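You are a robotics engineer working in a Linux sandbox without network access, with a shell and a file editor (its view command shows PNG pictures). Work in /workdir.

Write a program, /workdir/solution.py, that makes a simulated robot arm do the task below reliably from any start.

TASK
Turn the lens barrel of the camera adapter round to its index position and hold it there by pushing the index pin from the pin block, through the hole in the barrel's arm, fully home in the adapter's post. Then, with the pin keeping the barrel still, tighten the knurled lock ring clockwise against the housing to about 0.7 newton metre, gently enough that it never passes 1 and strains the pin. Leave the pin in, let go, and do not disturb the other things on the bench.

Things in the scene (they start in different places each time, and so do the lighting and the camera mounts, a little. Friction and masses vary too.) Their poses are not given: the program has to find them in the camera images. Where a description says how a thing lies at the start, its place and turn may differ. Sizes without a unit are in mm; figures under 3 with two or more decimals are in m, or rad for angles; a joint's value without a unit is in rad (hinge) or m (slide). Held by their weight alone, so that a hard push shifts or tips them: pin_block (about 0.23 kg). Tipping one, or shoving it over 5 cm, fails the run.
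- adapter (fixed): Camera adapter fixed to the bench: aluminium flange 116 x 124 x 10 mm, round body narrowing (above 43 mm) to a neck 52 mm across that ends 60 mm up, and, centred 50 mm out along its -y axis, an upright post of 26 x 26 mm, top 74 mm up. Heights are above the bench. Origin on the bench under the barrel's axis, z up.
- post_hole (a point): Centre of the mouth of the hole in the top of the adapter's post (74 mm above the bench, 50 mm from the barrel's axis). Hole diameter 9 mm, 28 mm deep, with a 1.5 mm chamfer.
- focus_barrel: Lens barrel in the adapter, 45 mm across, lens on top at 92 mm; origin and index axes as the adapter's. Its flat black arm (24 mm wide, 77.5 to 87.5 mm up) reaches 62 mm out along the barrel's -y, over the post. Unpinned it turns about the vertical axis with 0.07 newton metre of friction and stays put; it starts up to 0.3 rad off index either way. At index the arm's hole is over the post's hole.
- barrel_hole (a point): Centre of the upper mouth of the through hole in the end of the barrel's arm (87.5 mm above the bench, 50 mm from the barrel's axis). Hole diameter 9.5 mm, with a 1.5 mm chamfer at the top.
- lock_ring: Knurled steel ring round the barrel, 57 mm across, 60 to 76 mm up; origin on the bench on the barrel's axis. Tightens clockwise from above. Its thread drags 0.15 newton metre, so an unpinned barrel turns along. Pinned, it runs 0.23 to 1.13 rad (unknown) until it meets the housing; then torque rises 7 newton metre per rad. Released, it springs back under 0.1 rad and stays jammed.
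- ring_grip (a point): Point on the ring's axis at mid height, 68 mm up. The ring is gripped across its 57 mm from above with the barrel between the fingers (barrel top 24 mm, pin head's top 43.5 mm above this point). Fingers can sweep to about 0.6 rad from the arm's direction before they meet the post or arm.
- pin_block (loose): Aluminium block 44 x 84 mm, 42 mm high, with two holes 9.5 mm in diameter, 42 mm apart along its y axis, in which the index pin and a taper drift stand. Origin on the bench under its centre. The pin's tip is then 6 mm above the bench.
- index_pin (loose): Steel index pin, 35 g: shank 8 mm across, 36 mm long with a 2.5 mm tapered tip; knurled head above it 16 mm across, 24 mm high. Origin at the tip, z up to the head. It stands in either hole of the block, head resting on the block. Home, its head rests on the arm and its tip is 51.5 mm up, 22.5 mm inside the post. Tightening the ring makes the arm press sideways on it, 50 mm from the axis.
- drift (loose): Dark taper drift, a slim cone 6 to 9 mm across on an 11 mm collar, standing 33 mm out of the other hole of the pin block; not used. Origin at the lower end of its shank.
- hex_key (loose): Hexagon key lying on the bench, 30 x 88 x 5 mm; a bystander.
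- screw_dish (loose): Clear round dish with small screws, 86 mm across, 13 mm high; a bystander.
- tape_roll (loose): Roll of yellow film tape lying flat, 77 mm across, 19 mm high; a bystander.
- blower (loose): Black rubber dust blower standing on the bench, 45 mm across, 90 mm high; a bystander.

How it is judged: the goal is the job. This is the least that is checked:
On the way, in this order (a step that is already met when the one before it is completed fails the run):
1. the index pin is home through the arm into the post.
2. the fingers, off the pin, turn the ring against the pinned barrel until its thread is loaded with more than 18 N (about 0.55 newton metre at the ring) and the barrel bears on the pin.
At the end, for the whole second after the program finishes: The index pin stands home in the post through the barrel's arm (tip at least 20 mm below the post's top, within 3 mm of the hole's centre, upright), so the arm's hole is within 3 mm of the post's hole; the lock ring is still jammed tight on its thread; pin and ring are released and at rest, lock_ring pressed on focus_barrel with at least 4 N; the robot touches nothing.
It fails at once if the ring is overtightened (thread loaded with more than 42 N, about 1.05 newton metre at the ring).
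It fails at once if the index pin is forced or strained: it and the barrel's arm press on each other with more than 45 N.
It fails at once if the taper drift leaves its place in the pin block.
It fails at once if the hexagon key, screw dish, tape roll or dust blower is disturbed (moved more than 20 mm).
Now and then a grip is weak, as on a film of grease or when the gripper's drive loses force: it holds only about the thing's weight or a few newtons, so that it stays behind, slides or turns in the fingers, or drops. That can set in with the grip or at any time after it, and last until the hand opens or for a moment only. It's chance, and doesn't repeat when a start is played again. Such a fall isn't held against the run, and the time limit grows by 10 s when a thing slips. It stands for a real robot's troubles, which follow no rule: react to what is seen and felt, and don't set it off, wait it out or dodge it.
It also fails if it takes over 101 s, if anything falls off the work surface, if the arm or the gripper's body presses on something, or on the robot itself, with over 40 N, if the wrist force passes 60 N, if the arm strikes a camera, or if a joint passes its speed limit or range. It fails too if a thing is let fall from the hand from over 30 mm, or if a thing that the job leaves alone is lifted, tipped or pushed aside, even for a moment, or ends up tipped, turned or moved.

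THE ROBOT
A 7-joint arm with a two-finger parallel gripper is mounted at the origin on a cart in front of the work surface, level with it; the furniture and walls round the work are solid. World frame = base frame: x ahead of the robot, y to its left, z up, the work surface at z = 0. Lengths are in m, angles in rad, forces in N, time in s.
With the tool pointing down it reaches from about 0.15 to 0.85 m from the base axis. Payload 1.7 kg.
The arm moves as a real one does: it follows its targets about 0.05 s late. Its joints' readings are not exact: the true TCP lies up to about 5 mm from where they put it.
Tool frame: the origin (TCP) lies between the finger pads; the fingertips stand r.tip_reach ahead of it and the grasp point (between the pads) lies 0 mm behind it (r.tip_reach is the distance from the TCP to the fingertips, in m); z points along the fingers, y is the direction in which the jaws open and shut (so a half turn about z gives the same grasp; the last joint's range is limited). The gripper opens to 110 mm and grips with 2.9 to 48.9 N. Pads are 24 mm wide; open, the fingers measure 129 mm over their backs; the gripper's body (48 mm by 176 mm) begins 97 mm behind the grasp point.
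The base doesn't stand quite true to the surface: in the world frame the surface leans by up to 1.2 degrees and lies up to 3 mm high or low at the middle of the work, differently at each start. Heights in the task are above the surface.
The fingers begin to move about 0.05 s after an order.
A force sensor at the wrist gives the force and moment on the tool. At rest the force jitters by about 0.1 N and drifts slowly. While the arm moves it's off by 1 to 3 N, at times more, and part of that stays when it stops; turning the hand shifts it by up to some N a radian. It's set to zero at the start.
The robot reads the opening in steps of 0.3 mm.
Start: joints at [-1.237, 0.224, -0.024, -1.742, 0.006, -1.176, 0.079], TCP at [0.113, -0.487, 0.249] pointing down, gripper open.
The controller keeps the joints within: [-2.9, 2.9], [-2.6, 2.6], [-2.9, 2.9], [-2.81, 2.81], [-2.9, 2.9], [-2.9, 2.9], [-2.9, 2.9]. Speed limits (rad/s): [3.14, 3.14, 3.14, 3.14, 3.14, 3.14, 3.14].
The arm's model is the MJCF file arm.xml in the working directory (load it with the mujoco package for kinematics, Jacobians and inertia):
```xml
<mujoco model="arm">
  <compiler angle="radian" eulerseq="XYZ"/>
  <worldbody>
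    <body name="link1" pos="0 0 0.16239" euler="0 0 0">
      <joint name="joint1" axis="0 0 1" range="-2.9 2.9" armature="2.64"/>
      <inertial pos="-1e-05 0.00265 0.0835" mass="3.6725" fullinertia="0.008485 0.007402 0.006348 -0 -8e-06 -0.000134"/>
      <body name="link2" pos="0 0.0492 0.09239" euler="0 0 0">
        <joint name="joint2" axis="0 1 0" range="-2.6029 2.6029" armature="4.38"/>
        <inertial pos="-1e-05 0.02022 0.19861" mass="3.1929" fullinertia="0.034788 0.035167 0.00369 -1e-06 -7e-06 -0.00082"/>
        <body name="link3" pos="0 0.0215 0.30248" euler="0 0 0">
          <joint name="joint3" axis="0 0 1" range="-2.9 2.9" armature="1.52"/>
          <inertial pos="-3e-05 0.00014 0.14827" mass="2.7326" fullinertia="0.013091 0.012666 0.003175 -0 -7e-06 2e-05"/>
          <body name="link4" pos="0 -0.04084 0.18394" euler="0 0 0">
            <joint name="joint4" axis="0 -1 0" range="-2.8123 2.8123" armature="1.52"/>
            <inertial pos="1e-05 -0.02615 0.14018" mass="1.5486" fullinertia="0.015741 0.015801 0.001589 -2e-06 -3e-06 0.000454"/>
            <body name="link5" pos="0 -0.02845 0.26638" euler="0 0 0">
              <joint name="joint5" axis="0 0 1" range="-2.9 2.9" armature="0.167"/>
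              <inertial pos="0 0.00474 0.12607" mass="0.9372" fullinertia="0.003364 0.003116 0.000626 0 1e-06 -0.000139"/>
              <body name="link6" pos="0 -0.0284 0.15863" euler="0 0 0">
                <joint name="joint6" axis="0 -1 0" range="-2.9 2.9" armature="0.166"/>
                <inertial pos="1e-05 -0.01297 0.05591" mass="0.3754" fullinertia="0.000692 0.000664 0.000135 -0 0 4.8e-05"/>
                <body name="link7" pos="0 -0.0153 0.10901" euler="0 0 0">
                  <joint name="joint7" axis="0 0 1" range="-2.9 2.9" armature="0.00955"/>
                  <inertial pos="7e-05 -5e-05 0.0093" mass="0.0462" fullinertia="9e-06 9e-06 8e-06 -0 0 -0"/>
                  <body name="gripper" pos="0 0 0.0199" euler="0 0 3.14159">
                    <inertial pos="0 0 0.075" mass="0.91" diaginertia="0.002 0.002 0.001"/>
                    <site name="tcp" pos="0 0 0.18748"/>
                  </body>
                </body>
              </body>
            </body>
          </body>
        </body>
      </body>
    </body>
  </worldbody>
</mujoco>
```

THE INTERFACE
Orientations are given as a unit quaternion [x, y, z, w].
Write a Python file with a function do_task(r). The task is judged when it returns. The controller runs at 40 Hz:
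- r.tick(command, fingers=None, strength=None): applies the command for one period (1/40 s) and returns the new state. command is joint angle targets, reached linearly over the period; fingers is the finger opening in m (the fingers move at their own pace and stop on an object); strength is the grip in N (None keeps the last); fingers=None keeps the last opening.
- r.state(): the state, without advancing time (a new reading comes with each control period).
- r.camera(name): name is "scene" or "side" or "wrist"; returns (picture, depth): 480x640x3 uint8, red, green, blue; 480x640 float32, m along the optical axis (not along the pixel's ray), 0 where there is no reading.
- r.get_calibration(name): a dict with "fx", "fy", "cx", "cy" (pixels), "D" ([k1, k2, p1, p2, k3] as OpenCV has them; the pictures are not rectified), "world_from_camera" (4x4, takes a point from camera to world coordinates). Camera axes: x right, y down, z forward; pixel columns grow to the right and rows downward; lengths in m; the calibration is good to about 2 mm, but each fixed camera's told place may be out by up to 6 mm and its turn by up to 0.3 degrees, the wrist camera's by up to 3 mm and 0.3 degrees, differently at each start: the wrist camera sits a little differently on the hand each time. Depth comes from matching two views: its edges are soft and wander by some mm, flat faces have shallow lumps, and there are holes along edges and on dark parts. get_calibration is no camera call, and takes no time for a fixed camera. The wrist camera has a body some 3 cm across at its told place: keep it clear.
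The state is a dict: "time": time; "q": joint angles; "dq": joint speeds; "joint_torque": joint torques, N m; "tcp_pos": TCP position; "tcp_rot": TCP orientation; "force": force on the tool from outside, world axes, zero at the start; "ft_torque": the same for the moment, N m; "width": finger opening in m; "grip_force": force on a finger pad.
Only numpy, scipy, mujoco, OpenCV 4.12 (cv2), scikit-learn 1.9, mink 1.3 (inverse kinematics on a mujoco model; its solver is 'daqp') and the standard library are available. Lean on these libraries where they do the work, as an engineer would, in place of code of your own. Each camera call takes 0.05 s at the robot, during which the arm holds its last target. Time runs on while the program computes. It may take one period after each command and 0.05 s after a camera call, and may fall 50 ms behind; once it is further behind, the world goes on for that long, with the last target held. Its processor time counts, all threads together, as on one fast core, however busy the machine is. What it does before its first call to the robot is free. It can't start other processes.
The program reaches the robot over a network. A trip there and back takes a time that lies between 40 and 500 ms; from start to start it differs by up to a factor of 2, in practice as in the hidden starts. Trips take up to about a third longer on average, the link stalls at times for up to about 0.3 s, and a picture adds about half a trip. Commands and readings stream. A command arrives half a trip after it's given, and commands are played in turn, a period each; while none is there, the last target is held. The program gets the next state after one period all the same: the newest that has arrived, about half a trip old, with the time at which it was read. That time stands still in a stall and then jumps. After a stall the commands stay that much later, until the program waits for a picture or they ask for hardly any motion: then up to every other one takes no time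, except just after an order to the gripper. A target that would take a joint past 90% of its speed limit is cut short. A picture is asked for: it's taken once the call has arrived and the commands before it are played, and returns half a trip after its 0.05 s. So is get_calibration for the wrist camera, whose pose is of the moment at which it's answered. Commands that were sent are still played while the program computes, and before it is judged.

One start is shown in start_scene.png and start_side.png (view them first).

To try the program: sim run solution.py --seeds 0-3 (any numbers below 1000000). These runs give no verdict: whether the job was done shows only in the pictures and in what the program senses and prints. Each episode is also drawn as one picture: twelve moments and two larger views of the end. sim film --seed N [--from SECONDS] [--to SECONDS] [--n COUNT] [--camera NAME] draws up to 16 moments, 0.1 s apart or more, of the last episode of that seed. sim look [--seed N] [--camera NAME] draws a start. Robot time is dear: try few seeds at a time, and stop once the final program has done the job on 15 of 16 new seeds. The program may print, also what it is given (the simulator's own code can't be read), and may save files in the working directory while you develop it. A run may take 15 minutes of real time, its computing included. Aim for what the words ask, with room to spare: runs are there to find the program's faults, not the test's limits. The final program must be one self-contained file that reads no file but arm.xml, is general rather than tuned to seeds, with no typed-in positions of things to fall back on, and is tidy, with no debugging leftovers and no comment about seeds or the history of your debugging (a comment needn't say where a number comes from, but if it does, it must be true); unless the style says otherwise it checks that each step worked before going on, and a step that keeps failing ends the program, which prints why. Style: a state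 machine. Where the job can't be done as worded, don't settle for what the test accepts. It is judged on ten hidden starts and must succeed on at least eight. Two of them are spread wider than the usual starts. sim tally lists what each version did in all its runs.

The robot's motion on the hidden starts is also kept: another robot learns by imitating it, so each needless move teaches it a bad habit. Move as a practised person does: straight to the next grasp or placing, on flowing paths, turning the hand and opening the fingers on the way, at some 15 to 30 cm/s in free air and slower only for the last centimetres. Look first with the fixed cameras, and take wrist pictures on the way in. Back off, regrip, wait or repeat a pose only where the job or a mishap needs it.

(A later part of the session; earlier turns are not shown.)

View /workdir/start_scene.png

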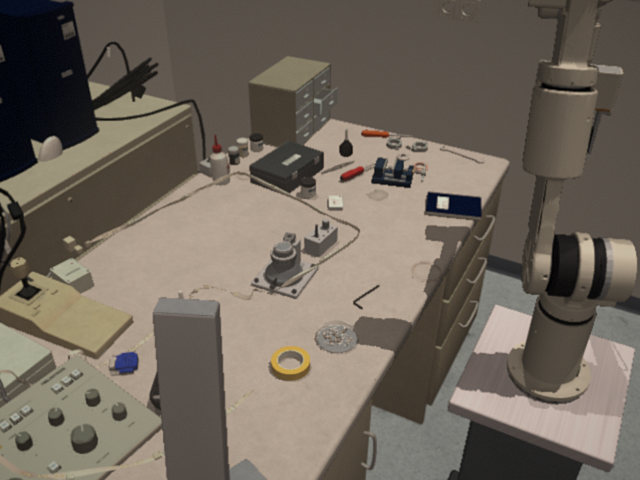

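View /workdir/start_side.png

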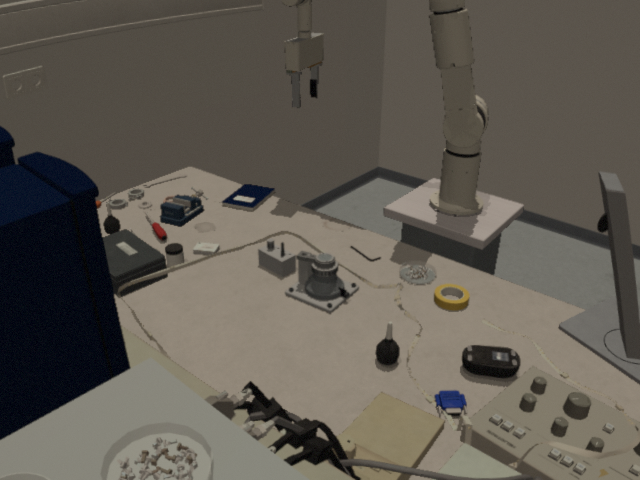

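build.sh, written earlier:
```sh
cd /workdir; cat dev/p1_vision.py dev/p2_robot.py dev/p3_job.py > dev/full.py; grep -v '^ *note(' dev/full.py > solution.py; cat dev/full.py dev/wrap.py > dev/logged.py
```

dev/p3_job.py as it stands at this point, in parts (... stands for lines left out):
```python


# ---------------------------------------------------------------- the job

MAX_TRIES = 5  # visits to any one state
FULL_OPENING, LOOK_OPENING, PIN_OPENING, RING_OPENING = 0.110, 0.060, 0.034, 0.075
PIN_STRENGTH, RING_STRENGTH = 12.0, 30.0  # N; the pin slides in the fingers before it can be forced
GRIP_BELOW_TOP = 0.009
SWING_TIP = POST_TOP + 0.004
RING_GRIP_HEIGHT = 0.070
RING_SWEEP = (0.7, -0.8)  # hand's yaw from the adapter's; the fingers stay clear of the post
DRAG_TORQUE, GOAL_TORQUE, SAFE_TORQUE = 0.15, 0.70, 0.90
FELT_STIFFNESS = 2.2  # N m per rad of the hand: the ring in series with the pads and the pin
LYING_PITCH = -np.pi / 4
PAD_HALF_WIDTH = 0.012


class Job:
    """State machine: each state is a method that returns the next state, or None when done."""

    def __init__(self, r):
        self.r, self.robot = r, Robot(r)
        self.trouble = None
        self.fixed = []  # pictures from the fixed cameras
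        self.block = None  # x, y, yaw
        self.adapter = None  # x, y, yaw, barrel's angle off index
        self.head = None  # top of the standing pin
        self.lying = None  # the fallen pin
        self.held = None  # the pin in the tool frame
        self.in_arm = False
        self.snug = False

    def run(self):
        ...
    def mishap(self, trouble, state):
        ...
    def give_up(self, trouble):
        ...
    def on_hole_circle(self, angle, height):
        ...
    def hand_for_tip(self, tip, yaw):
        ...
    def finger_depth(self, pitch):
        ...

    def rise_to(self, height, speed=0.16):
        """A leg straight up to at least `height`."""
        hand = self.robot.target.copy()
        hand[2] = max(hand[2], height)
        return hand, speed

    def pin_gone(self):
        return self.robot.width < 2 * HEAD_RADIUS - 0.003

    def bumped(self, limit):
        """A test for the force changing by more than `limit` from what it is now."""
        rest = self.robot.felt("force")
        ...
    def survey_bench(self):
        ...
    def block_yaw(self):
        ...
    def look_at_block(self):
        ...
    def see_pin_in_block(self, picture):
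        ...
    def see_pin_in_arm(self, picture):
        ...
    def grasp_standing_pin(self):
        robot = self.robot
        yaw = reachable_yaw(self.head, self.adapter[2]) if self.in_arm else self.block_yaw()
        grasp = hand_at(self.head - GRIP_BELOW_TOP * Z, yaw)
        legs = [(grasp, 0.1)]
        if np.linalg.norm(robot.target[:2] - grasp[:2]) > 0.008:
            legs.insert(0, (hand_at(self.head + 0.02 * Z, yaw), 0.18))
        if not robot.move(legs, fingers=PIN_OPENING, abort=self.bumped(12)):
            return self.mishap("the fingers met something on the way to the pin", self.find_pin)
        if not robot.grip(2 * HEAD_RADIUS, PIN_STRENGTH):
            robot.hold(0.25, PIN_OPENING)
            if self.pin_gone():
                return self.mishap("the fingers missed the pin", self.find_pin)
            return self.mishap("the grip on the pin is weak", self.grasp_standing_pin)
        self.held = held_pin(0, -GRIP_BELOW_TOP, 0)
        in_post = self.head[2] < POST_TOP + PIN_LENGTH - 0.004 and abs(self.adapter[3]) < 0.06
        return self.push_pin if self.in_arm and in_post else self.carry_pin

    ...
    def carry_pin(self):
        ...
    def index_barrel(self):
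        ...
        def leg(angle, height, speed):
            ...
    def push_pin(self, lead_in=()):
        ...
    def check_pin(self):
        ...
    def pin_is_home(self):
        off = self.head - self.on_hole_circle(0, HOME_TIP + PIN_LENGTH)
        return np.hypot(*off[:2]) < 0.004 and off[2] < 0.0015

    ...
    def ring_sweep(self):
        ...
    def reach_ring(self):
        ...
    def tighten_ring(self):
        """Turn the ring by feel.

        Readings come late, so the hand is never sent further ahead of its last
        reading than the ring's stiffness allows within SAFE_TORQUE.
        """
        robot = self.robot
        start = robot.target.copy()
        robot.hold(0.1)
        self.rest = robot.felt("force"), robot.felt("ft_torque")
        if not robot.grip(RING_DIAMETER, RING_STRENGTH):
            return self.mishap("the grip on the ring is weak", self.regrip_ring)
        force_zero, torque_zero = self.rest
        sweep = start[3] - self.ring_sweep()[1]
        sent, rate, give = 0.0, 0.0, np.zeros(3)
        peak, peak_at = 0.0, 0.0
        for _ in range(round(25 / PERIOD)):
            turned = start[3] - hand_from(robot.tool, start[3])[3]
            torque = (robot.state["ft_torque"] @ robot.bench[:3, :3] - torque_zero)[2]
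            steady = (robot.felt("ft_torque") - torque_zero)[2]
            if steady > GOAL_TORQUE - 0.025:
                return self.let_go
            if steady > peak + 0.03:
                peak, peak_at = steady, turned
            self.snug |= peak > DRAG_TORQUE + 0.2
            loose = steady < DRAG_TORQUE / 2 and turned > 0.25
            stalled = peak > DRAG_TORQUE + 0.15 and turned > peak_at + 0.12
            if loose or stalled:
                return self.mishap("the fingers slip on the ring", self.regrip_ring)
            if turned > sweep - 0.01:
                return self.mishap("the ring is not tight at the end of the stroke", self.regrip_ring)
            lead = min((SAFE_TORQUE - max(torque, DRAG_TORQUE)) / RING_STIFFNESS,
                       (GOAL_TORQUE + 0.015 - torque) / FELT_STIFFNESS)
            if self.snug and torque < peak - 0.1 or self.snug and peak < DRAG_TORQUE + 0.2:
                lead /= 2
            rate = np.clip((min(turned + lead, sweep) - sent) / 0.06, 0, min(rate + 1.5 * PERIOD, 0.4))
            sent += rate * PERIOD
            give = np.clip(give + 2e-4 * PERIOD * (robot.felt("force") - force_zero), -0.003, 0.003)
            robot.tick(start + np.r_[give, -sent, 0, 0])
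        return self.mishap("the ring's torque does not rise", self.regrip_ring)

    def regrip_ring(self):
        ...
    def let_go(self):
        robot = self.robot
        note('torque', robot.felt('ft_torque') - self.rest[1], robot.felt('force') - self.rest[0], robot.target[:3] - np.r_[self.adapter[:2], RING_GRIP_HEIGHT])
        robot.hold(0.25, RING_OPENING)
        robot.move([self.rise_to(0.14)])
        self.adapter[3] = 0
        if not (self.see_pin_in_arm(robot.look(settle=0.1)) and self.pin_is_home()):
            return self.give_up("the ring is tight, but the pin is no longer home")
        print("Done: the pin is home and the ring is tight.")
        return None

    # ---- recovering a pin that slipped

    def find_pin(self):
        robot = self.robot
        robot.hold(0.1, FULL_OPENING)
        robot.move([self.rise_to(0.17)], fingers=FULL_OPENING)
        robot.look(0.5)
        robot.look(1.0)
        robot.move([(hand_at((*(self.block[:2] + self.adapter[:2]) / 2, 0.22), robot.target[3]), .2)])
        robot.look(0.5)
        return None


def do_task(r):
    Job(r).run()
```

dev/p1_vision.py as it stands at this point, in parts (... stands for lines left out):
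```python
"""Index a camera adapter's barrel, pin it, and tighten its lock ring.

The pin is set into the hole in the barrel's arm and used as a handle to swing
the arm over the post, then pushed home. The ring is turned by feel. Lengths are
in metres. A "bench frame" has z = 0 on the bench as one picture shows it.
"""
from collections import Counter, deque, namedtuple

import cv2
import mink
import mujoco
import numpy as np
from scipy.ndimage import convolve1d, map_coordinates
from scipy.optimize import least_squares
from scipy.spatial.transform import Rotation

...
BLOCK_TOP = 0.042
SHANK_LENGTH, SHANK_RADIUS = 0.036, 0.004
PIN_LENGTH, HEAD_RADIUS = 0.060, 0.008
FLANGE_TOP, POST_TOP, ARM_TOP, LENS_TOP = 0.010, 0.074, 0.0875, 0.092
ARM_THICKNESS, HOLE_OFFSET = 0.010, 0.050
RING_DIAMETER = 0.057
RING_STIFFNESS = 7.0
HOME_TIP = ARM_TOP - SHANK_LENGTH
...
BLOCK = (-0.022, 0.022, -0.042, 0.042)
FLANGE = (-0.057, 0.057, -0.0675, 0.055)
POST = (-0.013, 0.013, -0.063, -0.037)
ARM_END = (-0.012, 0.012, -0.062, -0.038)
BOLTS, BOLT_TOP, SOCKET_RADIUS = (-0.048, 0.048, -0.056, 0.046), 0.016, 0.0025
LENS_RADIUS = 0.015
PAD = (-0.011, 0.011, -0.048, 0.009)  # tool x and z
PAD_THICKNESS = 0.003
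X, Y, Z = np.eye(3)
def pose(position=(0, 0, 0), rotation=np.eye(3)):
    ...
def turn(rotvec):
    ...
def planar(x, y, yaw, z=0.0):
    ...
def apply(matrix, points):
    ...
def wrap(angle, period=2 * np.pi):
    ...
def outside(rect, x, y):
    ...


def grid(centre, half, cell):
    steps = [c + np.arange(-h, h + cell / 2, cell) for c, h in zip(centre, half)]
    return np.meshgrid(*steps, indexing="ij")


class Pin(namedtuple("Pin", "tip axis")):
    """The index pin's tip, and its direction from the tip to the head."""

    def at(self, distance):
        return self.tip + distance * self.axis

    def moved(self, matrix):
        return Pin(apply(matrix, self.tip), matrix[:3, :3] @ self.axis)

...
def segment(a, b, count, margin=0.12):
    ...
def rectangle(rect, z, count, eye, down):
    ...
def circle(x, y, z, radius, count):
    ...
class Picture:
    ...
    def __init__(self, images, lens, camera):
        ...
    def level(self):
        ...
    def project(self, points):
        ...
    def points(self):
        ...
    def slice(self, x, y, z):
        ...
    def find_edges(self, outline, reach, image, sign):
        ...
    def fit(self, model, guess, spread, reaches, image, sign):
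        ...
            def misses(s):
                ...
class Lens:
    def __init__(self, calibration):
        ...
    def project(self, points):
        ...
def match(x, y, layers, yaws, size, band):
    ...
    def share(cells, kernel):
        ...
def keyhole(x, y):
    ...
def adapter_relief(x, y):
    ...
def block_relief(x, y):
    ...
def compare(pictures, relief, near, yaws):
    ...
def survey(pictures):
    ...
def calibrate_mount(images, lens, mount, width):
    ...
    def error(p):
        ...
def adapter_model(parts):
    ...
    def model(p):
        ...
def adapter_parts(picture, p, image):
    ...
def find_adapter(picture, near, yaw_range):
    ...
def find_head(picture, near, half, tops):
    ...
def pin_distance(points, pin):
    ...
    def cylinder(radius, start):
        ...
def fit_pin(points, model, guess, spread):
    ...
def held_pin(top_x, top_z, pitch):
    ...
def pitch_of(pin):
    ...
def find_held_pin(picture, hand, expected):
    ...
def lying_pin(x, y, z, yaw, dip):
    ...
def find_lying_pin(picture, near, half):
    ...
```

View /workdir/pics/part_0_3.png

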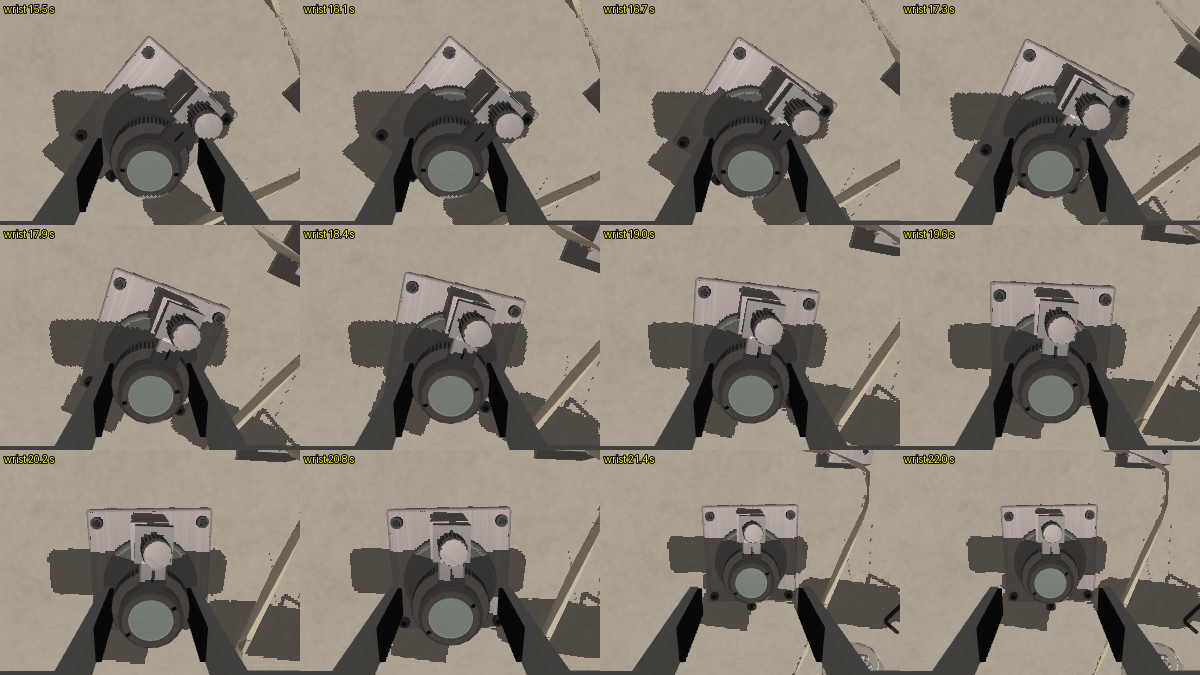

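```bash
cd /workdir; python - <<'E'
s=open('dev/p3_job.py').read()
s=s.replace('''            give = np.clip(give + 2e-4 * PERIOD * (robot.felt("force") - force_zero), -0.003, 0.003)
''','''            push = robot.felt("force") - force_zero
            give = np.clip(give + 5e-5 * PERIOD * (push - np.clip(push, -3, 3)), -0.003, 0.003)
''')
s=s.replace("np.hypot(*off[:2]) < 0.004","np.hypot(*off[:2]) < 0.006")
open('dev/p3_job.py','w').write(s)
E
cat > dev/inj.sh <<'E'
# usage: inj.sh name kind value
cd /workdir; sh dev/build.sh; cp dev/logged.py dev/$1.py; cat >> dev/$1.py <<EOF
KIND,VALUE='$2',$3
EOF
cat >> dev/$1.py <<'EOF'
_S={'n':0,'left':0,'f':None,'done':False}
def INJECT(D,q,f,st):
    if f is not None: _S['f']=f
    s=D['log'][-1][3] if D['log'] else None
    if s is None: return f,st
    if KIND in('drop','slide') and s['grip_force']>5 and s['width']<.02: _S['n']+=1
    go={'drop':_S['n']>=VALUE,'slide':_S['n']>=VALUE,'ring':s['ft_torque'][2]>VALUE,'none':False}[KIND]
    if go and not _S['done']: _S['done']=True;_S['left']={'drop':14,'slide':3,'ring':14}[KIND];print('INJECT',s['time'])
    if _S['left']:
        _S['left']-=1
        if _S['left']==0: return _S['f'],st
        return {'drop':.019,'slide':.018,'ring':.062}[KIND],st
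    return f,st
EOF
E
sh dev/inj.sh i1 drop 22; sh dev/inj.sh i2 drop 38; sh dev/inj.sh i3 drop 55; sh dev/inj.sh i4 ring 0.55; sed -i 's/RING_STRENGTH = 12.0, 30.0/RING_STRENGTH = 12.0, 45.0/' dev/i4.py
for i in 1 2 3 4; do sim run dev/i$i.py --seeds $((i+5)) | cut -c1-200; done
```

```text
seed 6: ran (14.22 s, 0.42 s of it while the program computed)
  peaks (forces smoothed over 0.04 s; joint_speed as a share of its limit): {'wrist_N': 1.46, 'joint_speed': 0.23}
  printed:
    survey_bench 0.0
    [array([ 0.652, -0.204,  0.   ]), array([ 0.5   , -0.188 ,  2.7489])] 1.0 [ 0.0002 -0.001   0.0023]
    look_at_block 0.0
    head [ 0.5035 -0.1768] 0.066 0.8187
    grasp_standing_pin 5.0167
    carry_pin 6.5417
    INJECT 7.0667
    8.1 s: the pin slipped from the fingers
    find_pin 8.0667
    data/run_215417_1850.pkl
seed 6 drawn, picture: /workdir/pics/film_19_6.png
1 run
seed 7: ran (13.58 s, 0.49 s of it while the program computed)
  peaks (forces smoothed over 0.04 s; joint_speed as a share of its limit): {'wrist_N': 1.41, 'joint_speed': 0.26}
  printed:
    survey_bench 0.0
    [array([ 0.568 , -0.04  , -0.1963]), array([ 0.408 , -0.172 ,  0.3927])] 0.9857 [-0.      0.0012  0.0007]
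    look_at_block 0.0
    head [ 0.4239 -0.1938] 0.0661 0.9378
    grasp_standing_pin 4.7583
    carry_pin 6.2667
    7.2 s: the pin slipped from the fingers
    find_pin 7.2083
    data/run_215450_1870.pkl
seed 7 drawn, picture: /workdir/pics/film_20_7.png
1 run
seed 8: ran (15.08 s, 0.48 s of it while the program computed)
  peaks (forces smoothed over 0.04 s; joint_speed as a share of its limit): {'wrist_N': 1.47, 'joint_speed': 0.19}
  printed:
    survey_bench 0.0
    [array([ 0.644 , -0.044 ,  0.3927]), array([ 0.584 , -0.196 ,  2.9452])] 1.0 [0.0009 0.0013 0.0009]
    look_at_block 0.0
    head [ 0.5862 -0.1715] 0.0659 0.9119
    grasp_standing_pin 5.175
    carry_pin 6.7
    INJECT 8.0417
    9.0 s: the pin slipped from the fingers
    find_pin 9.0167
    data/run_215478_1897.pkl
seed 8 drawn, picture: /workdir/pics/film_21_8.png
1 run
seed 9: ran (22.95 s, 0.64 s of it while the program computed)
  peaks (forces smoothed over 0.04 s; joint_speed as a share of its limit): {'wrist_N': 9.67, 'joint_speed': 0.38}
  printed:
    survey_bench 0.0
    [array([0.58  , 0.004 , 0.1963]), array([ 0.484, -0.228,  0.589])] 1.0 [ 0.001  -0.0011  0.0015]
    look_at_block 0.0
    head [ 0.4724 -0.2149] 0.0659 0.8756
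    grasp_standing_pin 4.45
    carry_pin 5.8333
    adapter [0.5813 0.0027 0.2179 0.1779] 0.7888 84
    held [-0.0009 -0.0088 -0.0006] 0.8902 2294
    held [-0.0011 -0.0088  0.    ]
    index_barrel 8.4417
    check_pin 11.2917
    adapter [0.5813 0.0026 0.2166 0.0108] 0.752 105
    head [ 0.5927 -0.0469] 0.1113 0.9016
    reach_ring 12.0917
    tighten_ring 13.5
    INJECT 16.475
    16.8 s: the fingers slip on the ring
    regrip_ring 16.8333
    tighten_ring 18.0833
    let_go 19.9833
    torque [ 0.4221 -0.4408  0.6786] [ 4.4285  3.3815 -1.2684] [0. 0. 0.]
    head [ 0.5896 -0.0457] 0.1114 0.886
    Done: the pin is home and the ring is tight.
    data/run_215526_1917.pkl
seed 9 drawn, picture: /workdir/pics/film_22_9.png
1 run
```

```bash
cd /workdir; for f in data/run_215417_1850.pkl data/run_215450_1870.pkl data/run_215478_1897.pkl; do python dev/show.py $f; python -c "
import cv2;a=cv2.imread('pics/b.png');import numpy as np
cv2.imwrite('pics/c_$(basename $f .pkl).png',np.hstack([a[:480,640:],a[480:960,:640]]))"; done; python -c "
import cv2,glob,numpy as np
cv2.imwrite('pics/c.png',np.vstack([cv2.imread(f) for f in sorted(glob.glob('pics/c_run*'))]))"; rm pics/c_run*; python dev/show.py data/run_215450_1870.pkl; cp pics/a.png pics/a2.png; python dev/show.py data/run_215526_1917.pkl; python -c "
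import cv2,numpy as np
a=cv2.imread('pics/a.png');b=cv2.imread('pics/a2.png');cv2.imwrite('pics/a.png',np.vstack([a[380:],b[:190],b[950:]]))"
```

View /workdir/pics/c.png

View /workdir/pics/a.png

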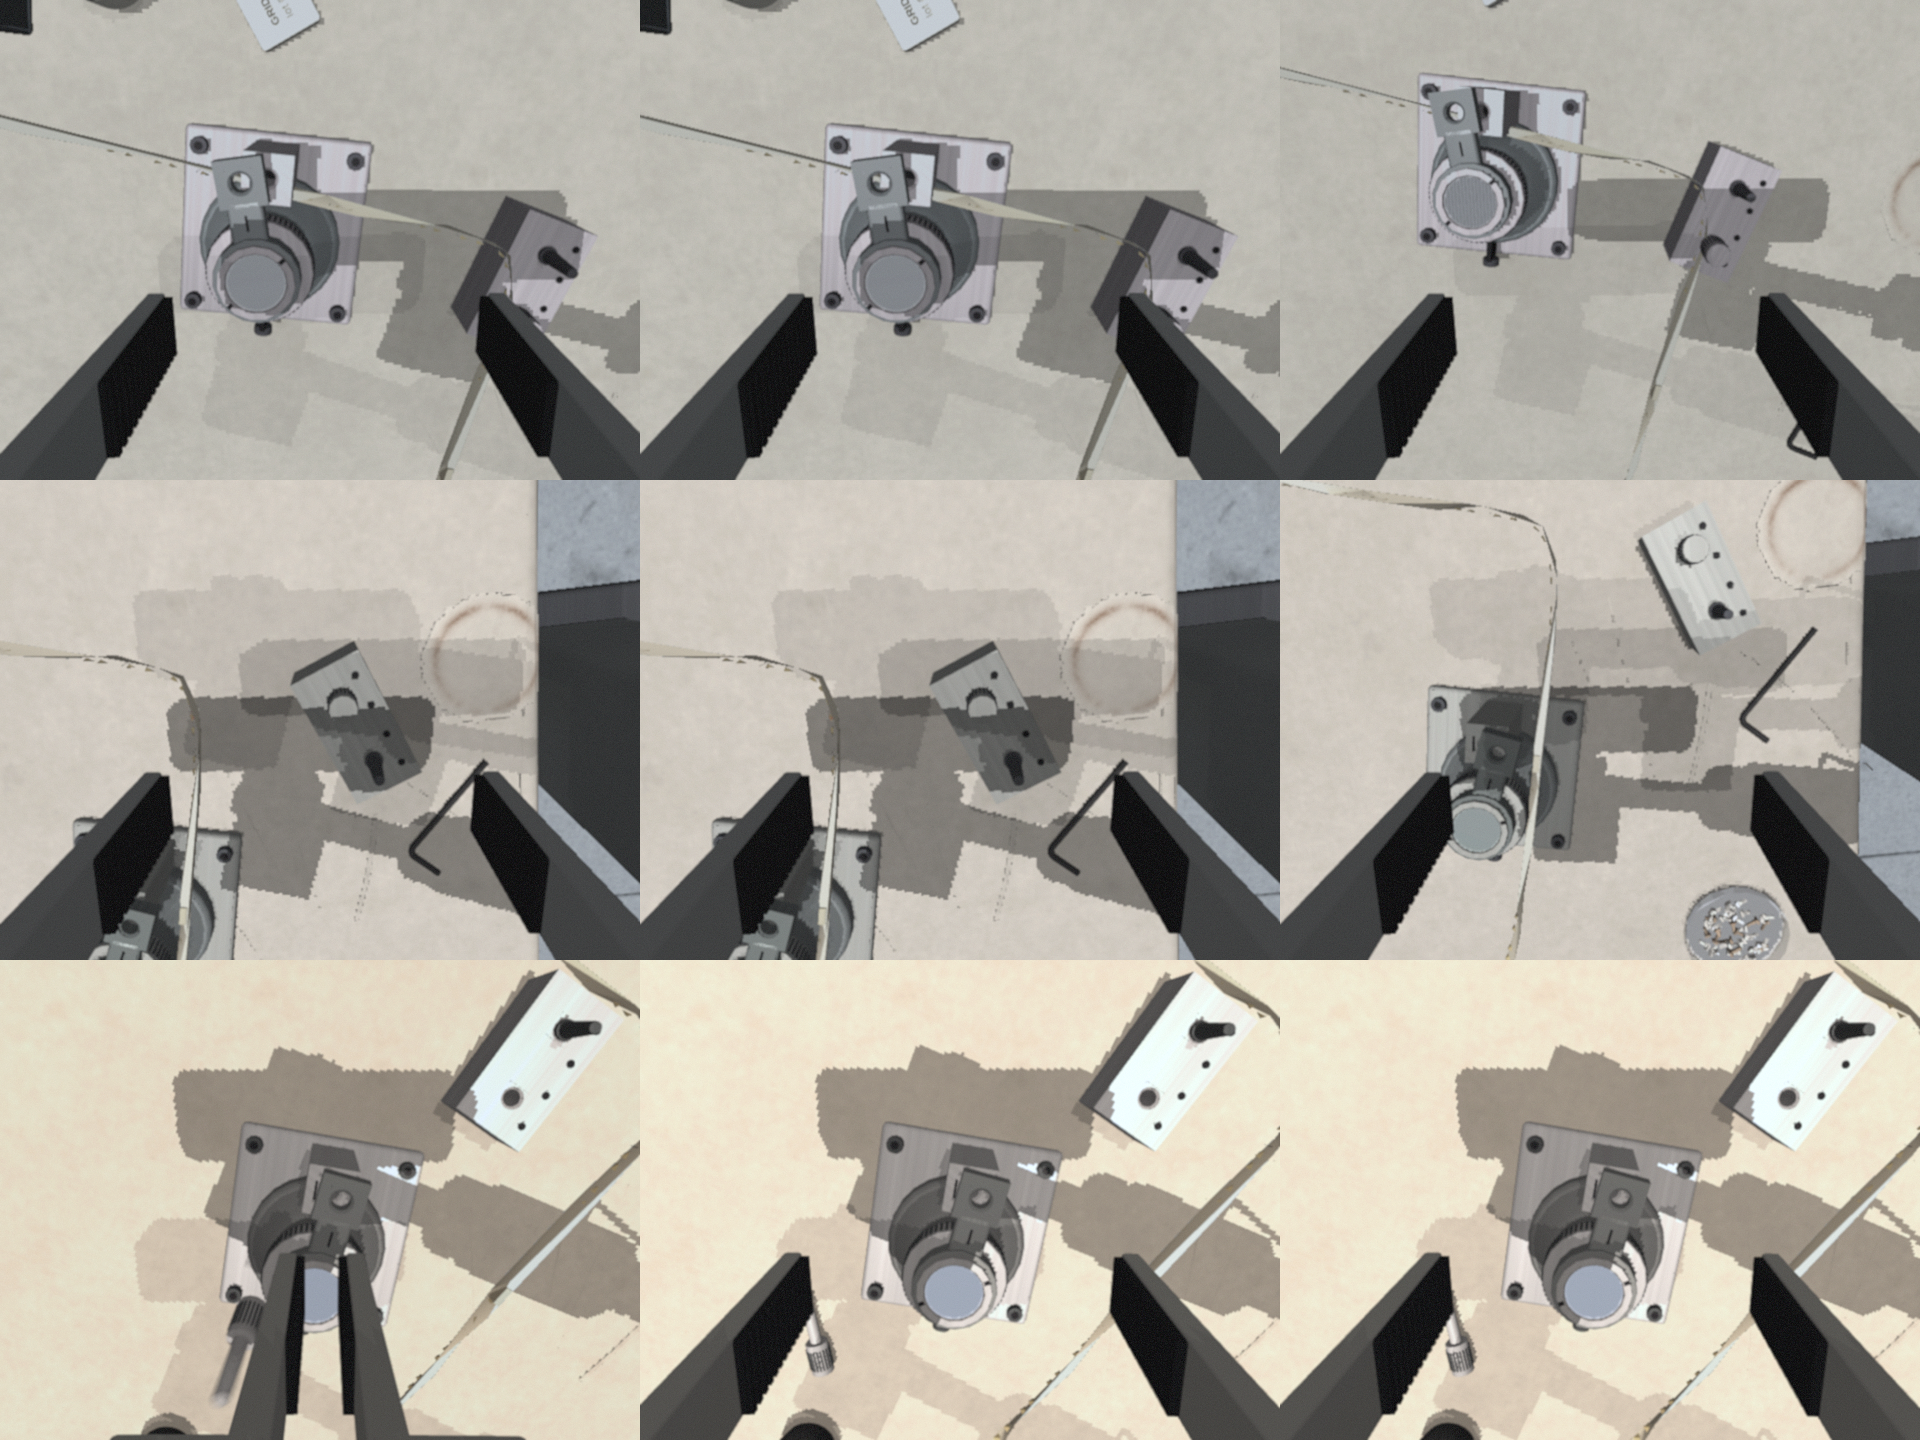

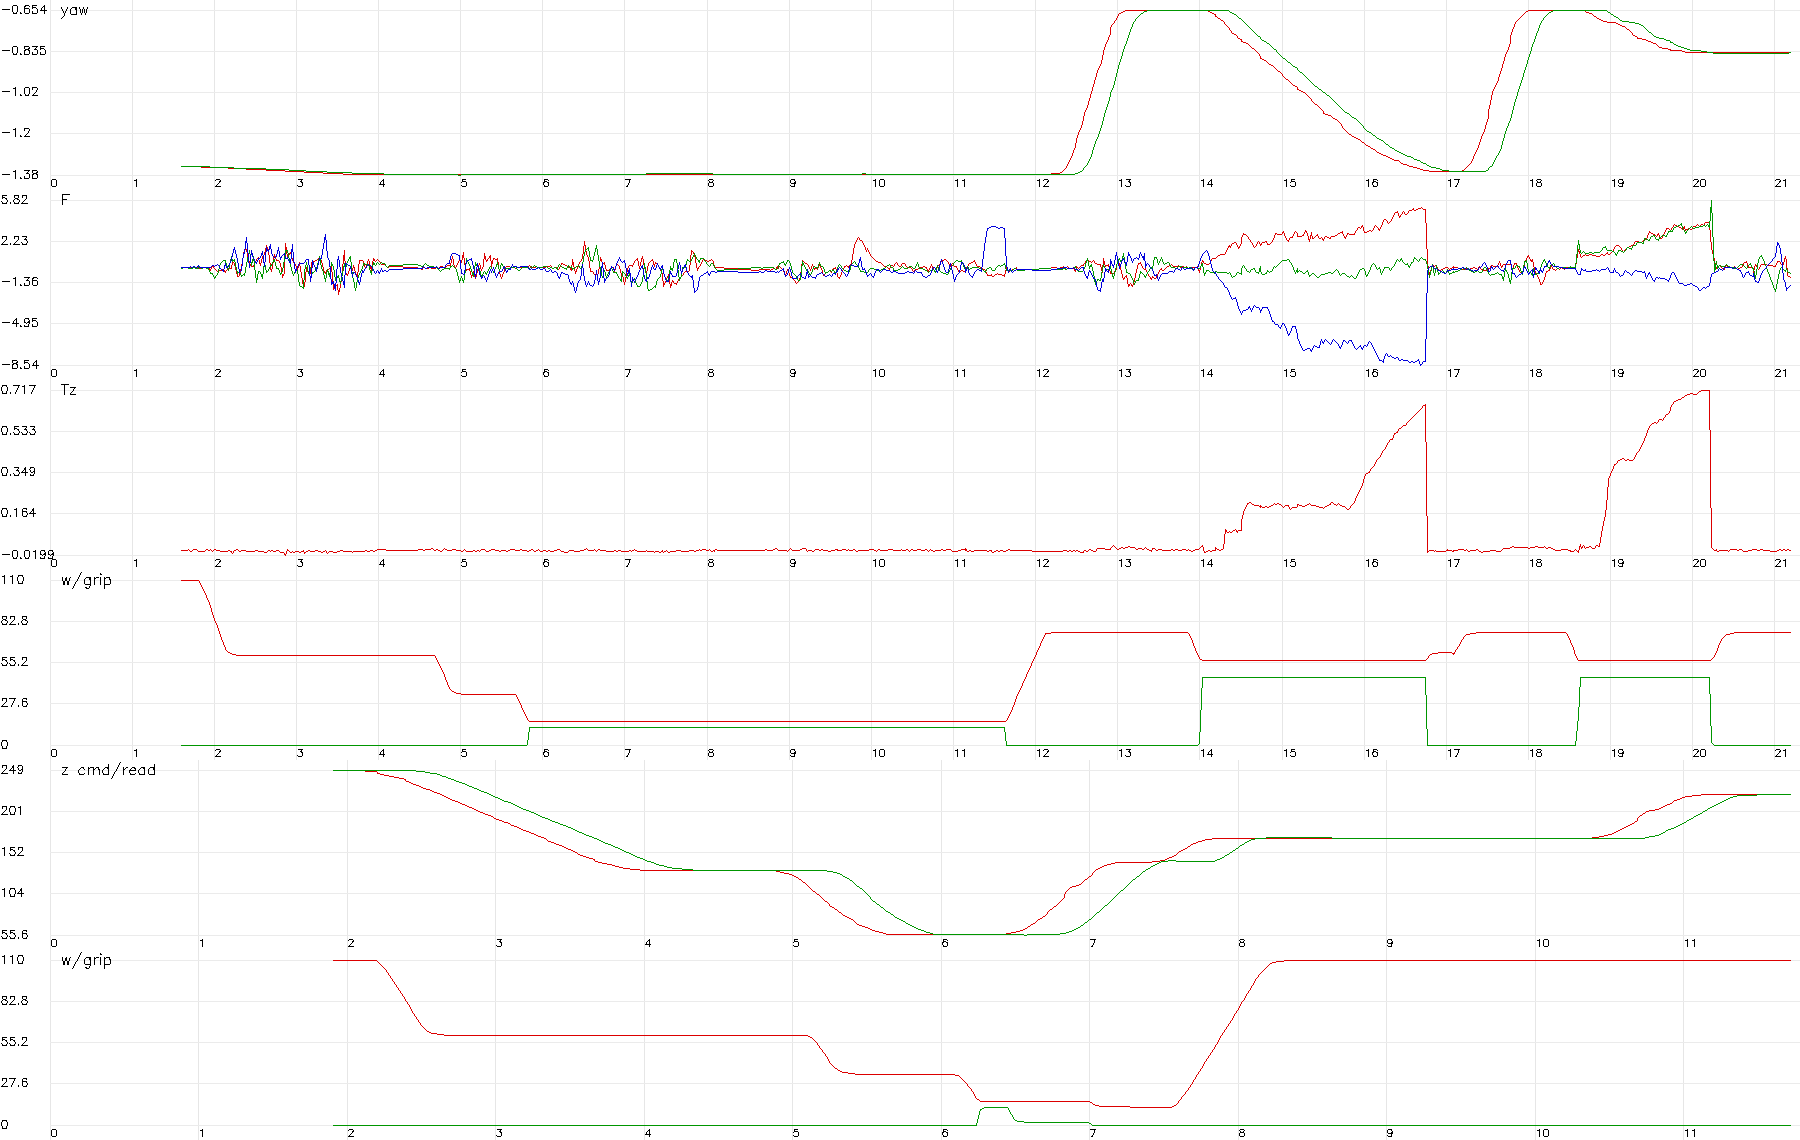

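```bash
cd /workdir; export OMP_NUM_THREADS=1 OPENBLAS_NUM_THREADS=1; python - <<'E'
s=open('dev/p3_job.py').read()
s=s.replace('''            lead = min((SAFE_TORQUE - max(torque, DRAG_TORQUE)) / RING_STIFFNESS,
                       (GOAL_TORQUE + 0.015 - torque) / FELT_STIFFNESS)
            if self.snug and torque < peak - 0.1 or self.snug and peak < DRAG_TORQUE + 0.2:
                lead /= 2
''','''            lead = min((SAFE_TORQUE - max(torque, self.ring_hold)) / RING_STIFFNESS,
                       (GOAL_TORQUE + 0.03 - torque) / FELT_STIFFNESS)
''').replace("            self.snug |= peak > DRAG_TORQUE + 0.2\n","            self.ring_hold = max(self.ring_hold, min(peak, JAM_TORQUE))\n")
s=s.replace("        self.snug = False\n","        self.ring_hold = DRAG_TORQUE  # torque that it takes to start the ring turning\n        self.picture = None  # latest view of the fallen pin\n")
s=s.replace("DRAG_TORQUE, GOAL_TORQUE, SAFE_TORQUE = 0.15, 0.70, 0.90","DRAG_TORQUE, JAM_TORQUE, GOAL_TORQUE, SAFE_TORQUE = 0.15, 0.45, 0.70, 0.90").replace("GOAL_TORQUE - 0.025","GOAL_TORQUE - 0.015").replace("12.0, 30.0","12.0, 35.0")
s=s.replace('''        self.rest = robot.felt("force"), robot.felt("ft_torque")
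''','''        force_zero, torque_zero = robot.felt("force"), robot.felt("ft_torque")
''').replace("        force_zero, torque_zero = self.rest\n","")
s=s.replace("        note('torque', robot.felt('ft_torque') - self.rest[1], robot.felt('force') - self.rest[0], robot.target[:3] - np.r_[self.adapter[:2], RING_GRIP_HEIGHT])\n","")
s=s.replace('''                return self.let_go
''','''                note('torque', steady, turned, robot.felt('force') - force_zero, give)
                return self.let_go
''')
s=s.replace('''        legs = [(grasp, 0.1)]
        if np.linalg.norm(robot.target[:2] - grasp[:2]) > 0.008:
            legs.insert(0, (hand_at(self.head + 0.02 * Z, yaw), 0.18))
        if not robot.move(legs, fingers=PIN_OPENING, abort=self.bumped(12)):
''','''        if not robot.move(self.legs_down_to(grasp), fingers=PIN_OPENING, abort=self.bumped(12)):
''')
s=s.replace('''    def pin_gone(self):''','''    def legs_down_to(self, hand):
        """Legs to `hand` that end with a straight descent, keeping high if it is far off."""
        start = self.robot.target
        legs = [(hand + np.r_[0.03 * Z, 0, 0, 0], 0.18), (hand, 0.1)]
        if np.linalg.norm(start[:2] - hand[:2]) > 0.05 or abs(start[3] - hand[3]) > 0.5:
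            return [(np.r_[hand[:2], max(start[2] - 0.03, 0.135, legs[0][0][2]), hand[3:]], 0.22)] + legs
        return legs if start[2] > legs[0][0][2] else legs[1:]

    def pin_gone(self):''')
a=s.index("    def find_pin(self)");b=s.index("def do_task")
s=s[:a]+'''    def find_pin(self):
        """Look for the pin from here, then from over the block, the adapter and round them."""
        robot = self.robot
        here = robot.target[:2]
        middle = (self.block[:2] + self.adapter[:2]) / 2
        spots = [(*here, 0.16), (*middle, 0.22)]
        spots += [(*(middle + step), 0.24) for step in ((0, 0.15), (0.14, 0), (0, -0.14), (-0.12, 0))]
        robot.hold(0.15, PIN_OPENING)
        for spot in spots:
            view = hand_at(spot, reachable_yaw(spot, self.adapter[2]))
            if not robot.can_reach(view):
                continue
            robot.move([self.rise_to(0.15), (view, 0.22)], 0.5, LOOK_OPENING if spot is spots[0] else FULL_OPENING)
            picture = robot.look()
            if np.linalg.norm(spot[:2] - self.adapter[:2]) < 0.12:
                adapter = find_adapter(picture, self.adapter, 0.3)
                if adapter is not None:
                    self.adapter = adapter
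                    if self.see_pin_in_arm(picture):
                        return self.reach_ring if self.pin_is_home() else self.grasp_standing_pin
            if self.see_pin_in_block(picture):
                return self.grasp_standing_pin if spot is spots[0] and self.head_is_below() else self.look_at_block
            self.lying, self.overview = find_lying_pin(picture, spot, 0.22), picture
            if self.lying is not None:
                return self.choose_lift
        return self.give_up("the pin is nowhere to be seen")

    def head_is_below(self):
        return np.linalg.norm(self.head[:2] - self.robot.target[:2]) < 0.08

    def crowding(self, hand):
        """How many points on the open hand at `hand` no camera has seen to be free."""
        fingers = np.array(list(product((-0.014, 0, 0.014), (-0.03, -0.023, -0.016, 0.016, 0.023, 0.03),
                                        (self.r.tip_reach, 0, -0.02, -0.04, -0.07))))
        body = list(product((-0.035, 0.035), np.linspace(-0.1, 0.1, 9), (-0.09, -0.12, -0.16, -0.2)))
        camera = robot_camera = self.robot.mount[:3, 3] + 0.025 * np.r_[np.eye(3), -np.eye(3)]
        crowded = 0
        for points, pictures in ((fingers, [self.overview]), (np.r_[body, camera], [self.overview, *self.fixed])):
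            x, y, z = apply(hand_matrix(hand), points).T[..., None]
            free = [picture.slice(x, y, z) < np.maximum(z - 0.002, 0.0035) for picture in pictures]
            crowded += np.sum(~np.any(free, axis=0))
        return crowded

    def slanted_grasp(self, pin):
        """Hand pose on a lying pin's head from which a quarter turn stands the pin upright."""
        position = pin.at(PIN_LENGTH - 0.0055)
        position[2] += self.finger_depth(LYING_PITCH) + 0.0015 - HEAD_RADIUS
        return hand_at(position, reachable_yaw(position, np.arctan2(pin.axis[0], -pin.axis[1])), LYING_PITCH)

    def slanted_grasp_fits(self, pin):
        hand = self.slanted_grasp(pin)
        return (abs(hand[3] - middle_yaw(hand)) < 2.0 and abs(pin.axis[2]) < 0.2
                and self.crowding(hand) < 4 and self.robot.can_reach(hand))

    def choose_lift(self):
        if self.slanted_grasp_fits(self.lying):
            return self.lift_lying_pin
        return self.move_lying_pin

    def refind_lying_pin(self):
        pin = find_lying_pin(self.robot.look(0.3), self.lying.at(SHANK_LENGTH), 0.06)
        if pin is not None:
            self.lying = pin
        return pin is not None

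    def move_lying_pin(self):
        """Pick the pin from above and lay it down where the slanted hand has room."""
        robot = self.robot
        here = self.lying.at(SHANK_LENGTH)
        offsets = sorted(product(np.arange(-0.15, 0.151, 0.03), repeat=2), key=np.linalg.norm)
        spots = (lying_pin(*(here[:2] + offset), HEAD_RADIUS, yaw, 0)
                 for offset in offsets for yaw in middle_yaw(here) + np.array([-1.5, 1.5, -0.8, 0.8]))
        goal = next((pin for pin in spots if self.bench_is_bare(pin) and self.slanted_grasp_fits(pin)), None)
        if goal is None:
            return self.give_up("there is no room to pick up the fallen pin")

        def grasp(pin, half_turn):
            position = pin.at(SHANK_LENGTH + 0.01)
            position[2] += self.r.tip_reach + 0.002 - HEAD_RADIUS
            return hand_at(position, reachable_yaw(position, np.arctan2(pin.axis[0], -pin.axis[1]) + half_turn))

        half_turn = min((0, np.pi), key=lambda h: max(abs(grasp(p, h)[3] - middle_yaw(here)) for p in (self.lying, goal)))
        pick = grasp(self.lying, half_turn)
        robot.move([(np.r_[pick[:2], 0.13, pick[3:]], 0.22)], 0.6, LOOK_OPENING)
        if not self.refind_lying_pin():
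            return self.mishap("the fallen pin is not where it was seen", self.find_pin)
        pick, place = grasp(self.lying, half_turn), grasp(goal, half_turn)
        slow = pick + np.r_[0.02 * Z, 0, 0, 0]
        if not robot.move([(slow, 0.15), (pick, 0.02)], fingers=0.026, abort=self.bumped(8)):
            robot.move([(hand_from(robot.tool, pick[3]) + np.r_[0.002 * Z, 0, 0, 0], 0.03)], 0.2)
        if not robot.grip(2 * HEAD_RADIUS, LYING_STRENGTH):
            return self.mishap("the fingers missed the fallen pin", self.find_pin)
        place[2] += 0.001 + robot.target[2] - pick[2]
        legs = [self.rise_to(0.13), (np.r_[place[:2], 0.13, place[3:]], 0.22),
                (place + np.r_[0.015 * Z, 0, 0, 0], 0.15), (place, 0.04)]
        if not robot.move(legs, abort=self.pin_gone):
            return self.mishap("the pin slipped from the fingers", self.find_pin)
        robot.hold(0.3, PIN_OPENING)
        self.lying = goal
        return self.lift_lying_pin

    def bench_is_bare(self, pin):
        """Whether the bench round a place for the pin is seen to be empty, but for the pin itself."""
        x, y = grid(pin.at(0.04)[:2], (0.048, 0.048), 0.004)
        height = self.overview.slice(x, y, 0.0)
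        own = pin_distance(np.c_[x.ravel(), y.ravel(), np.full(x.size, HEAD_RADIUS)], self.lying) < 0.012
        return np.mean((abs(height.ravel()) < 0.003) | own) > 0.98

    def lift_lying_pin(self):
        robot = self.robot
        grasp = self.slanted_grasp(self.lying)
        view = grasp + np.r_[0.06 * Z + 0.015 * self.lying.axis, 0, 0, 0]
        above = np.r_[view[:2], 0.15, view[3:]]
        turning = abs(robot.target[3] - view[3]) > 0.3 or robot.target[2] > 0.15
        robot.move([self.rise_to(0.14 if turning else 0.06)] + [(above, 0.2)] * turning + [(view, 0.15)],
                   0.6, LOOK_OPENING)
        if not self.refind_lying_pin():
            return self.mishap("the fallen pin is not where it was seen", self.find_pin)
        grasp = self.slanted_grasp(self.lying)
        legs = [(grasp + np.r_[0.015 * Z, 0, 0, 0], 0.1), (grasp, 0.02)]
        if not robot.move(legs, fingers=PIN_OPENING, abort=self.bumped(10)):
            return self.mishap("the fingers met something on the way to the pin", self.find_pin)
        if not robot.grip(2 * HEAD_RADIUS, LYING_STRENGTH):
            return self.mishap("the fingers missed the fallen pin", self.find_pin)
        pin = self.lying.moved(np.linalg.inv(robot.tool))
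        self.held = held_pin(*pin.at(PIN_LENGTH)[::2], pitch_of(pin))
        return self.carry_pin


'''+s[b:]
s=s.replace("camera = robot_camera = ","camera = ").replace("self.picture = None  # latest view of the fallen pin","self.overview = None  # wrist picture in which the fallen pin was found")
s=s.replace("LYING_PITCH = -np.pi / 4","LYING_PITCH, LYING_STRENGTH = -np.pi / 4, 18.0")
open('dev/p3_job.py','w').write(s)
s=open('dev/p1_vision.py').read()
s=s.replace("namedtuple\n\nimport cv2","namedtuple\nfrom itertools import product\n\nimport cv2")
open('dev/p1_vision.py','w').write(s)
E
sh dev/build.sh; cat > dev/t4.py <<'E'
import sys,glob,pickle,time;sys.path.insert(0,'dev')
from logged import *
np.set_printoptions(precision=3,suppress=True,linewidth=150)
def load(f):
    D=pickle.load(open(f,'rb'));c=D['cal']['wrist'];L=Lens(c);n,im,s,_=D['pics'][2]
    M,_=calibrate_mount(im,L,np.linalg.inv(tool_pose(s))@c['world_from_camera'],.11)
    return D,L,M,[(Picture(im,L,tool_pose(s)@M).level(),s) for n,im,s,_ in D['pics'][3:] if n=='wrist']
if __name__=='__main__':
  for f in ('data/run_215478_1897.pkl','data/run_215417_1850.pkl','data/run_215450_1870.pkl'):
    D,L,M,P=load(f)
    for pic,s in P:
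        t=time.process_time();print(find_lying_pin(pic,s['tcp_pos'],.22),time.process_time()-t)
  class Fake:
    def state(s): return D['pics'][0][2]
  R=Robot(Fake());R.joints.update(P[-1][1]['q']);R.target=hand_from(tool_pose(P[-1][1]),0);q0=R.joints.q
  for xy in((.42,-.25),(.55,-.15),(.72,-.05)):
    for dy in (-2,-1.5,-.8,0,.8,1.5,2):
        h=hand_at((*xy,.018),middle_yaw(xy)+dy,-np.pi/4);ok=R.can_reach(h)
        for b in np.linspace(R.target,h,40): q=R.solve(b)
        up=h.copy();up[2]=.145;v=hand_at((.63,-.07,.17),-.1,np.pi/4);Q=np.array([R.solve(b) for b in blend(h,[(up,.16),(v,.22)],.6)])
        print(xy,dy,ok,q,'->',Q[-1],abs(np.diff(Q,axis=0)).max()*40);R.joints.update(q0)
E
python dev/t4.py
```

```text
lying 0 0.3681 [ 0.704 -0.074  0.007  0.136  0.009] 0.3743
None 1.7341216710000003
lying 0 0.3648 [ 0.63  -0.108  0.007 -1.526  0.016] 0.4228
lying 0.01 0.2878 [ 0.68  -0.062  0.021  2.949 -0.032] 0.6039
Pin(tip=array([ 0.673, -0.097,  0.022]), axis=array([ 0.191,  0.981, -0.032])) 1.7020102339999998
lying 0 0.513 [ 0.709  0.068  0.008 -2.57  -0.012] 0.7798
lying 0.01 0.3118 [ 0.681 -0.06   0.021  2.925 -0.076] 0.5592
Pin(tip=array([0.729, 0.037, 0.008]), axis=array([-0.541,  0.841, -0.012])) 1.7982784240000003
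lying 0 0.5165 [ 0.709  0.068  0.008 -2.56  -0.018] 0.7478
lying 0.01 0.2822 [ 0.68  -0.06   0.021  2.954 -0.016] 0.5915
Pin(tip=array([0.729, 0.038, 0.009]), axis=array([-0.549,  0.836, -0.018])) 1.7810090450000002
lying 0 0.3089 [ 0.684 -0.006  0.007 -2.614  0.002] 0.4414
lying 0.01 0.396 [ 0.627 -0.073  0.021 -2.503 -0.022] 0.5518
Pin(tip=array([ 0.649, -0.102,  0.022]), axis=array([-0.596,  0.803, -0.022])) 1.7181610219999994
lying 0 0.3657 [ 0.625 -0.167  0.007 -1.557  0.017] 0.4118
lying 0.01 0.3656 [ 0.616 -0.212  0.021  0.128 -0.077] 0.5472
lying 0.042 0.2134 [ 0.636 -0.253  0.053  0.345  0.034] 0.3766
None 1.7327545339999997
lying 0 0.3663 [ 0.638 -0.35   0.007  1.623 -0.126] 0.3997
lying 0.01 0.3979 [ 0.524 -0.196  0.023 -0.257  0.084] 0.4568
None 1.776910418
lying 0 0.3767 [ 0.705 -0.192  0.007 -3.144  0.017] 0.479
lying 0.01 0.3759 [ 0.517 -0.215  0.023 -0.272  0.029] 0.4557
None 1.8374611640000005
lying 0 0.5074 [ 0.625 -0.166  0.007 -1.557  0.021] 0.3873
lying 0.01 0.3424 [ 0.617 -0.219  0.021 -3.386 -0.069] 0.5414
None 1.7613481250000014
lying 0 0.2355 [ 0.549 -0.099  0.008  1.481  0.075] 0.4786
lying 0.01 0.312 [ 0.549 -0.078  0.021  3.093  0.023] 0.3897
lying 0.042 0.201 [ 0.556 -0.099  0.054  1.596  0.103] 0.4838
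None 1.809217168
lying 0 0.2897 [ 0.552 -0.09   0.01   2.549  0.249] 0.3776
lying 0.01 0.4752 [ 0.537 -0.053  0.02  -3.31   0.028] 0.523
None 1.7060985299999984
lying 0 0.2705 [ 0.552 -0.09   0.011  2.646  0.284] 0.3832
lying 0.01 0.4547 [ 0.537 -0.051  0.021 -3.323  0.01 ] 0.5676
Pin(tip=array([ 0.531, -0.087,  0.021]), axis=array([0.18 , 0.984, 0.01 ])) 1.6954091379999987
lying 0 0.2687 [ 0.592 -0.107  0.007  1.543  0.023] 0.3825
lying 0.01 0.2674 [ 0.54  -0.051  0.021 -3.251 -0.011] 0.5406
None 1.785678444000002
(0.42, -0.25) -2 True [-0.957  0.656 -0.024 -2.034  1.163 -0.897  0.592] -> [ 0.291  0.703 -0.024 -1.517 -0.727 -1.341  2.27 ] 1.428822259881679
(0.42, -0.25) -1.5 True [-0.883  0.761 -0.024 -1.774  0.795 -1.156  0.593] -> [ 0.291  0.703 -0.024 -1.517 -0.727 -1.341  2.27 ] 1.4898482980640537
(0.42, -0.25) -0.8 True [-0.708  0.9   -0.024 -1.47   0.436 -1.473  0.404] -> [ 0.291  0.703 -0.024 -1.517 -0.727 -1.341  2.27 ] 1.9988988975504718
(0.42, -0.25) 0 True [-0.464  0.971 -0.024 -1.345  0.056 -1.611  0.031] -> [ 0.291  0.703 -0.024 -1.517 -0.727 -1.341  2.27 ] 2.3029788217113545
(0.42, -0.25) 0.8 True [-0.218  0.9   -0.024 -1.547 -0.333 -1.42  -0.326] -> [ 0.291  0.703 -0.024 -1.517 -0.727 -1.341  2.27 ] 2.3858855006684276
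(0.42, -0.25) 1.5 True [-0.047  0.761 -0.024 -1.917 -0.742 -1.073 -0.461] -> [ 0.291  0.703 -0.024 -1.517 -0.727 -1.341  2.27 ] 2.4368209616272107
(0.42, -0.25) 2 True [-0.014  0.655 -0.024 -2.225 -1.243 -0.824 -0.36 ] -> [ 0.291  0.703 -0.024 -1.517 -0.727 -1.341  2.27 ] 2.4904442257689174
(0.55, -0.15) -2 True [-0.618  0.725 -0.024 -1.844  1.126 -0.917  0.751] -> [ 0.291  0.703 -0.024 -1.517 -0.727 -1.341  2.27 ] 1.4430128208159854
(0.55, -0.15) -1.5 True [-0.567  0.85  -0.024 -1.557  0.787 -1.227  0.713] -> [ 0.291  0.703 -0.024 -1.517 -0.727 -1.341  2.27 ] 1.3748956316866456
(0.55, -0.15) -0.8 True [-0.42   1.02  -0.024 -1.193  0.448 -1.608  0.483] -> [ 0.291  0.703 -0.024 -1.517 -0.727 -1.341  2.27 ] 1.8484445772479763
(0.55, -0.15) 0 True [-0.202  1.113 -0.024 -1.025  0.054 -1.788  0.035] -> [ 0.291  0.703 -0.024 -1.517 -0.727 -1.341  2.27 ] 2.1050935303191753
(0.55, -0.15) 0.8 True [ 0.017  1.02  -0.024 -1.273 -0.349 -1.557 -0.401] -> [ 0.291  0.703 -0.024 -1.517 -0.727 -1.341  2.27 ] 2.2002036307452855
(0.55, -0.15) 1.5 True [ 0.163  0.85  -0.024 -1.699 -0.738 -1.147 -0.583] -> [ 0.291  0.703 -0.024 -1.517 -0.727 -1.341  2.27 ] 2.2722344645930814
(0.55, -0.15) 2 True [ 0.183  0.725 -0.024 -2.032 -1.199 -0.843 -0.527] -> [ 0.291  0.703 -0.024 -1.517 -0.727 -1.341  2.27 ] 2.3385144043752693
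(0.72, -0.05) -2 True [-0.335  0.893 -0.024 -1.437  1.026 -0.984  1.043] -> [ 0.291  0.703 -0.024 -1.517 -0.727 -1.341  2.27 ] 1.3825319370283307
(0.72, -0.05) -1.5 True [-0.312  1.067 -0.024 -1.06   0.769 -1.396  0.95 ] -> [ 0.291  0.703 -0.024 -1.517 -0.727 -1.341  2.27 ] 1.3167998025251373
(0.72, -0.05) -0.8 True [-0.205  1.391 -0.024 -0.371  0.518 -1.999  0.718] -> [ 0.291  0.703 -0.024 -1.517 -0.727 -1.341  2.27 ] 1.686266288633922
(0.72, -0.05) 0 False [-0.021  1.451 -0.024 -0.287  0.062 -2.188  0.055] -> [ 0.291  0.703 -0.024 -1.517 -0.727 -1.341  2.27 ] 65.13431903832736
(0.72, -0.05) 0.8 True [ 0.16   1.392 -0.024 -0.462 -0.407 -1.949 -0.604] -> [ 0.291  0.703 -0.024 -1.517 -0.727 -1.341  2.27 ] 2.044871425764292
(0.72, -0.05) 1.5 True [ 0.277  1.067 -0.024 -1.199 -0.714 -1.321 -0.824] -> [ 0.291  0.703 -0.024 -1.517 -0.727 -1.341  2.27 ] 2.1288968505390127
(0.72, -0.05) 2 True [ 0.288  0.893 -0.024 -1.615 -1.071 -0.907 -0.844] -> [ 0.291  0.703 -0.024 -1.517 -0.727 -1.341  2.27 ] 2.1982012128855732
```

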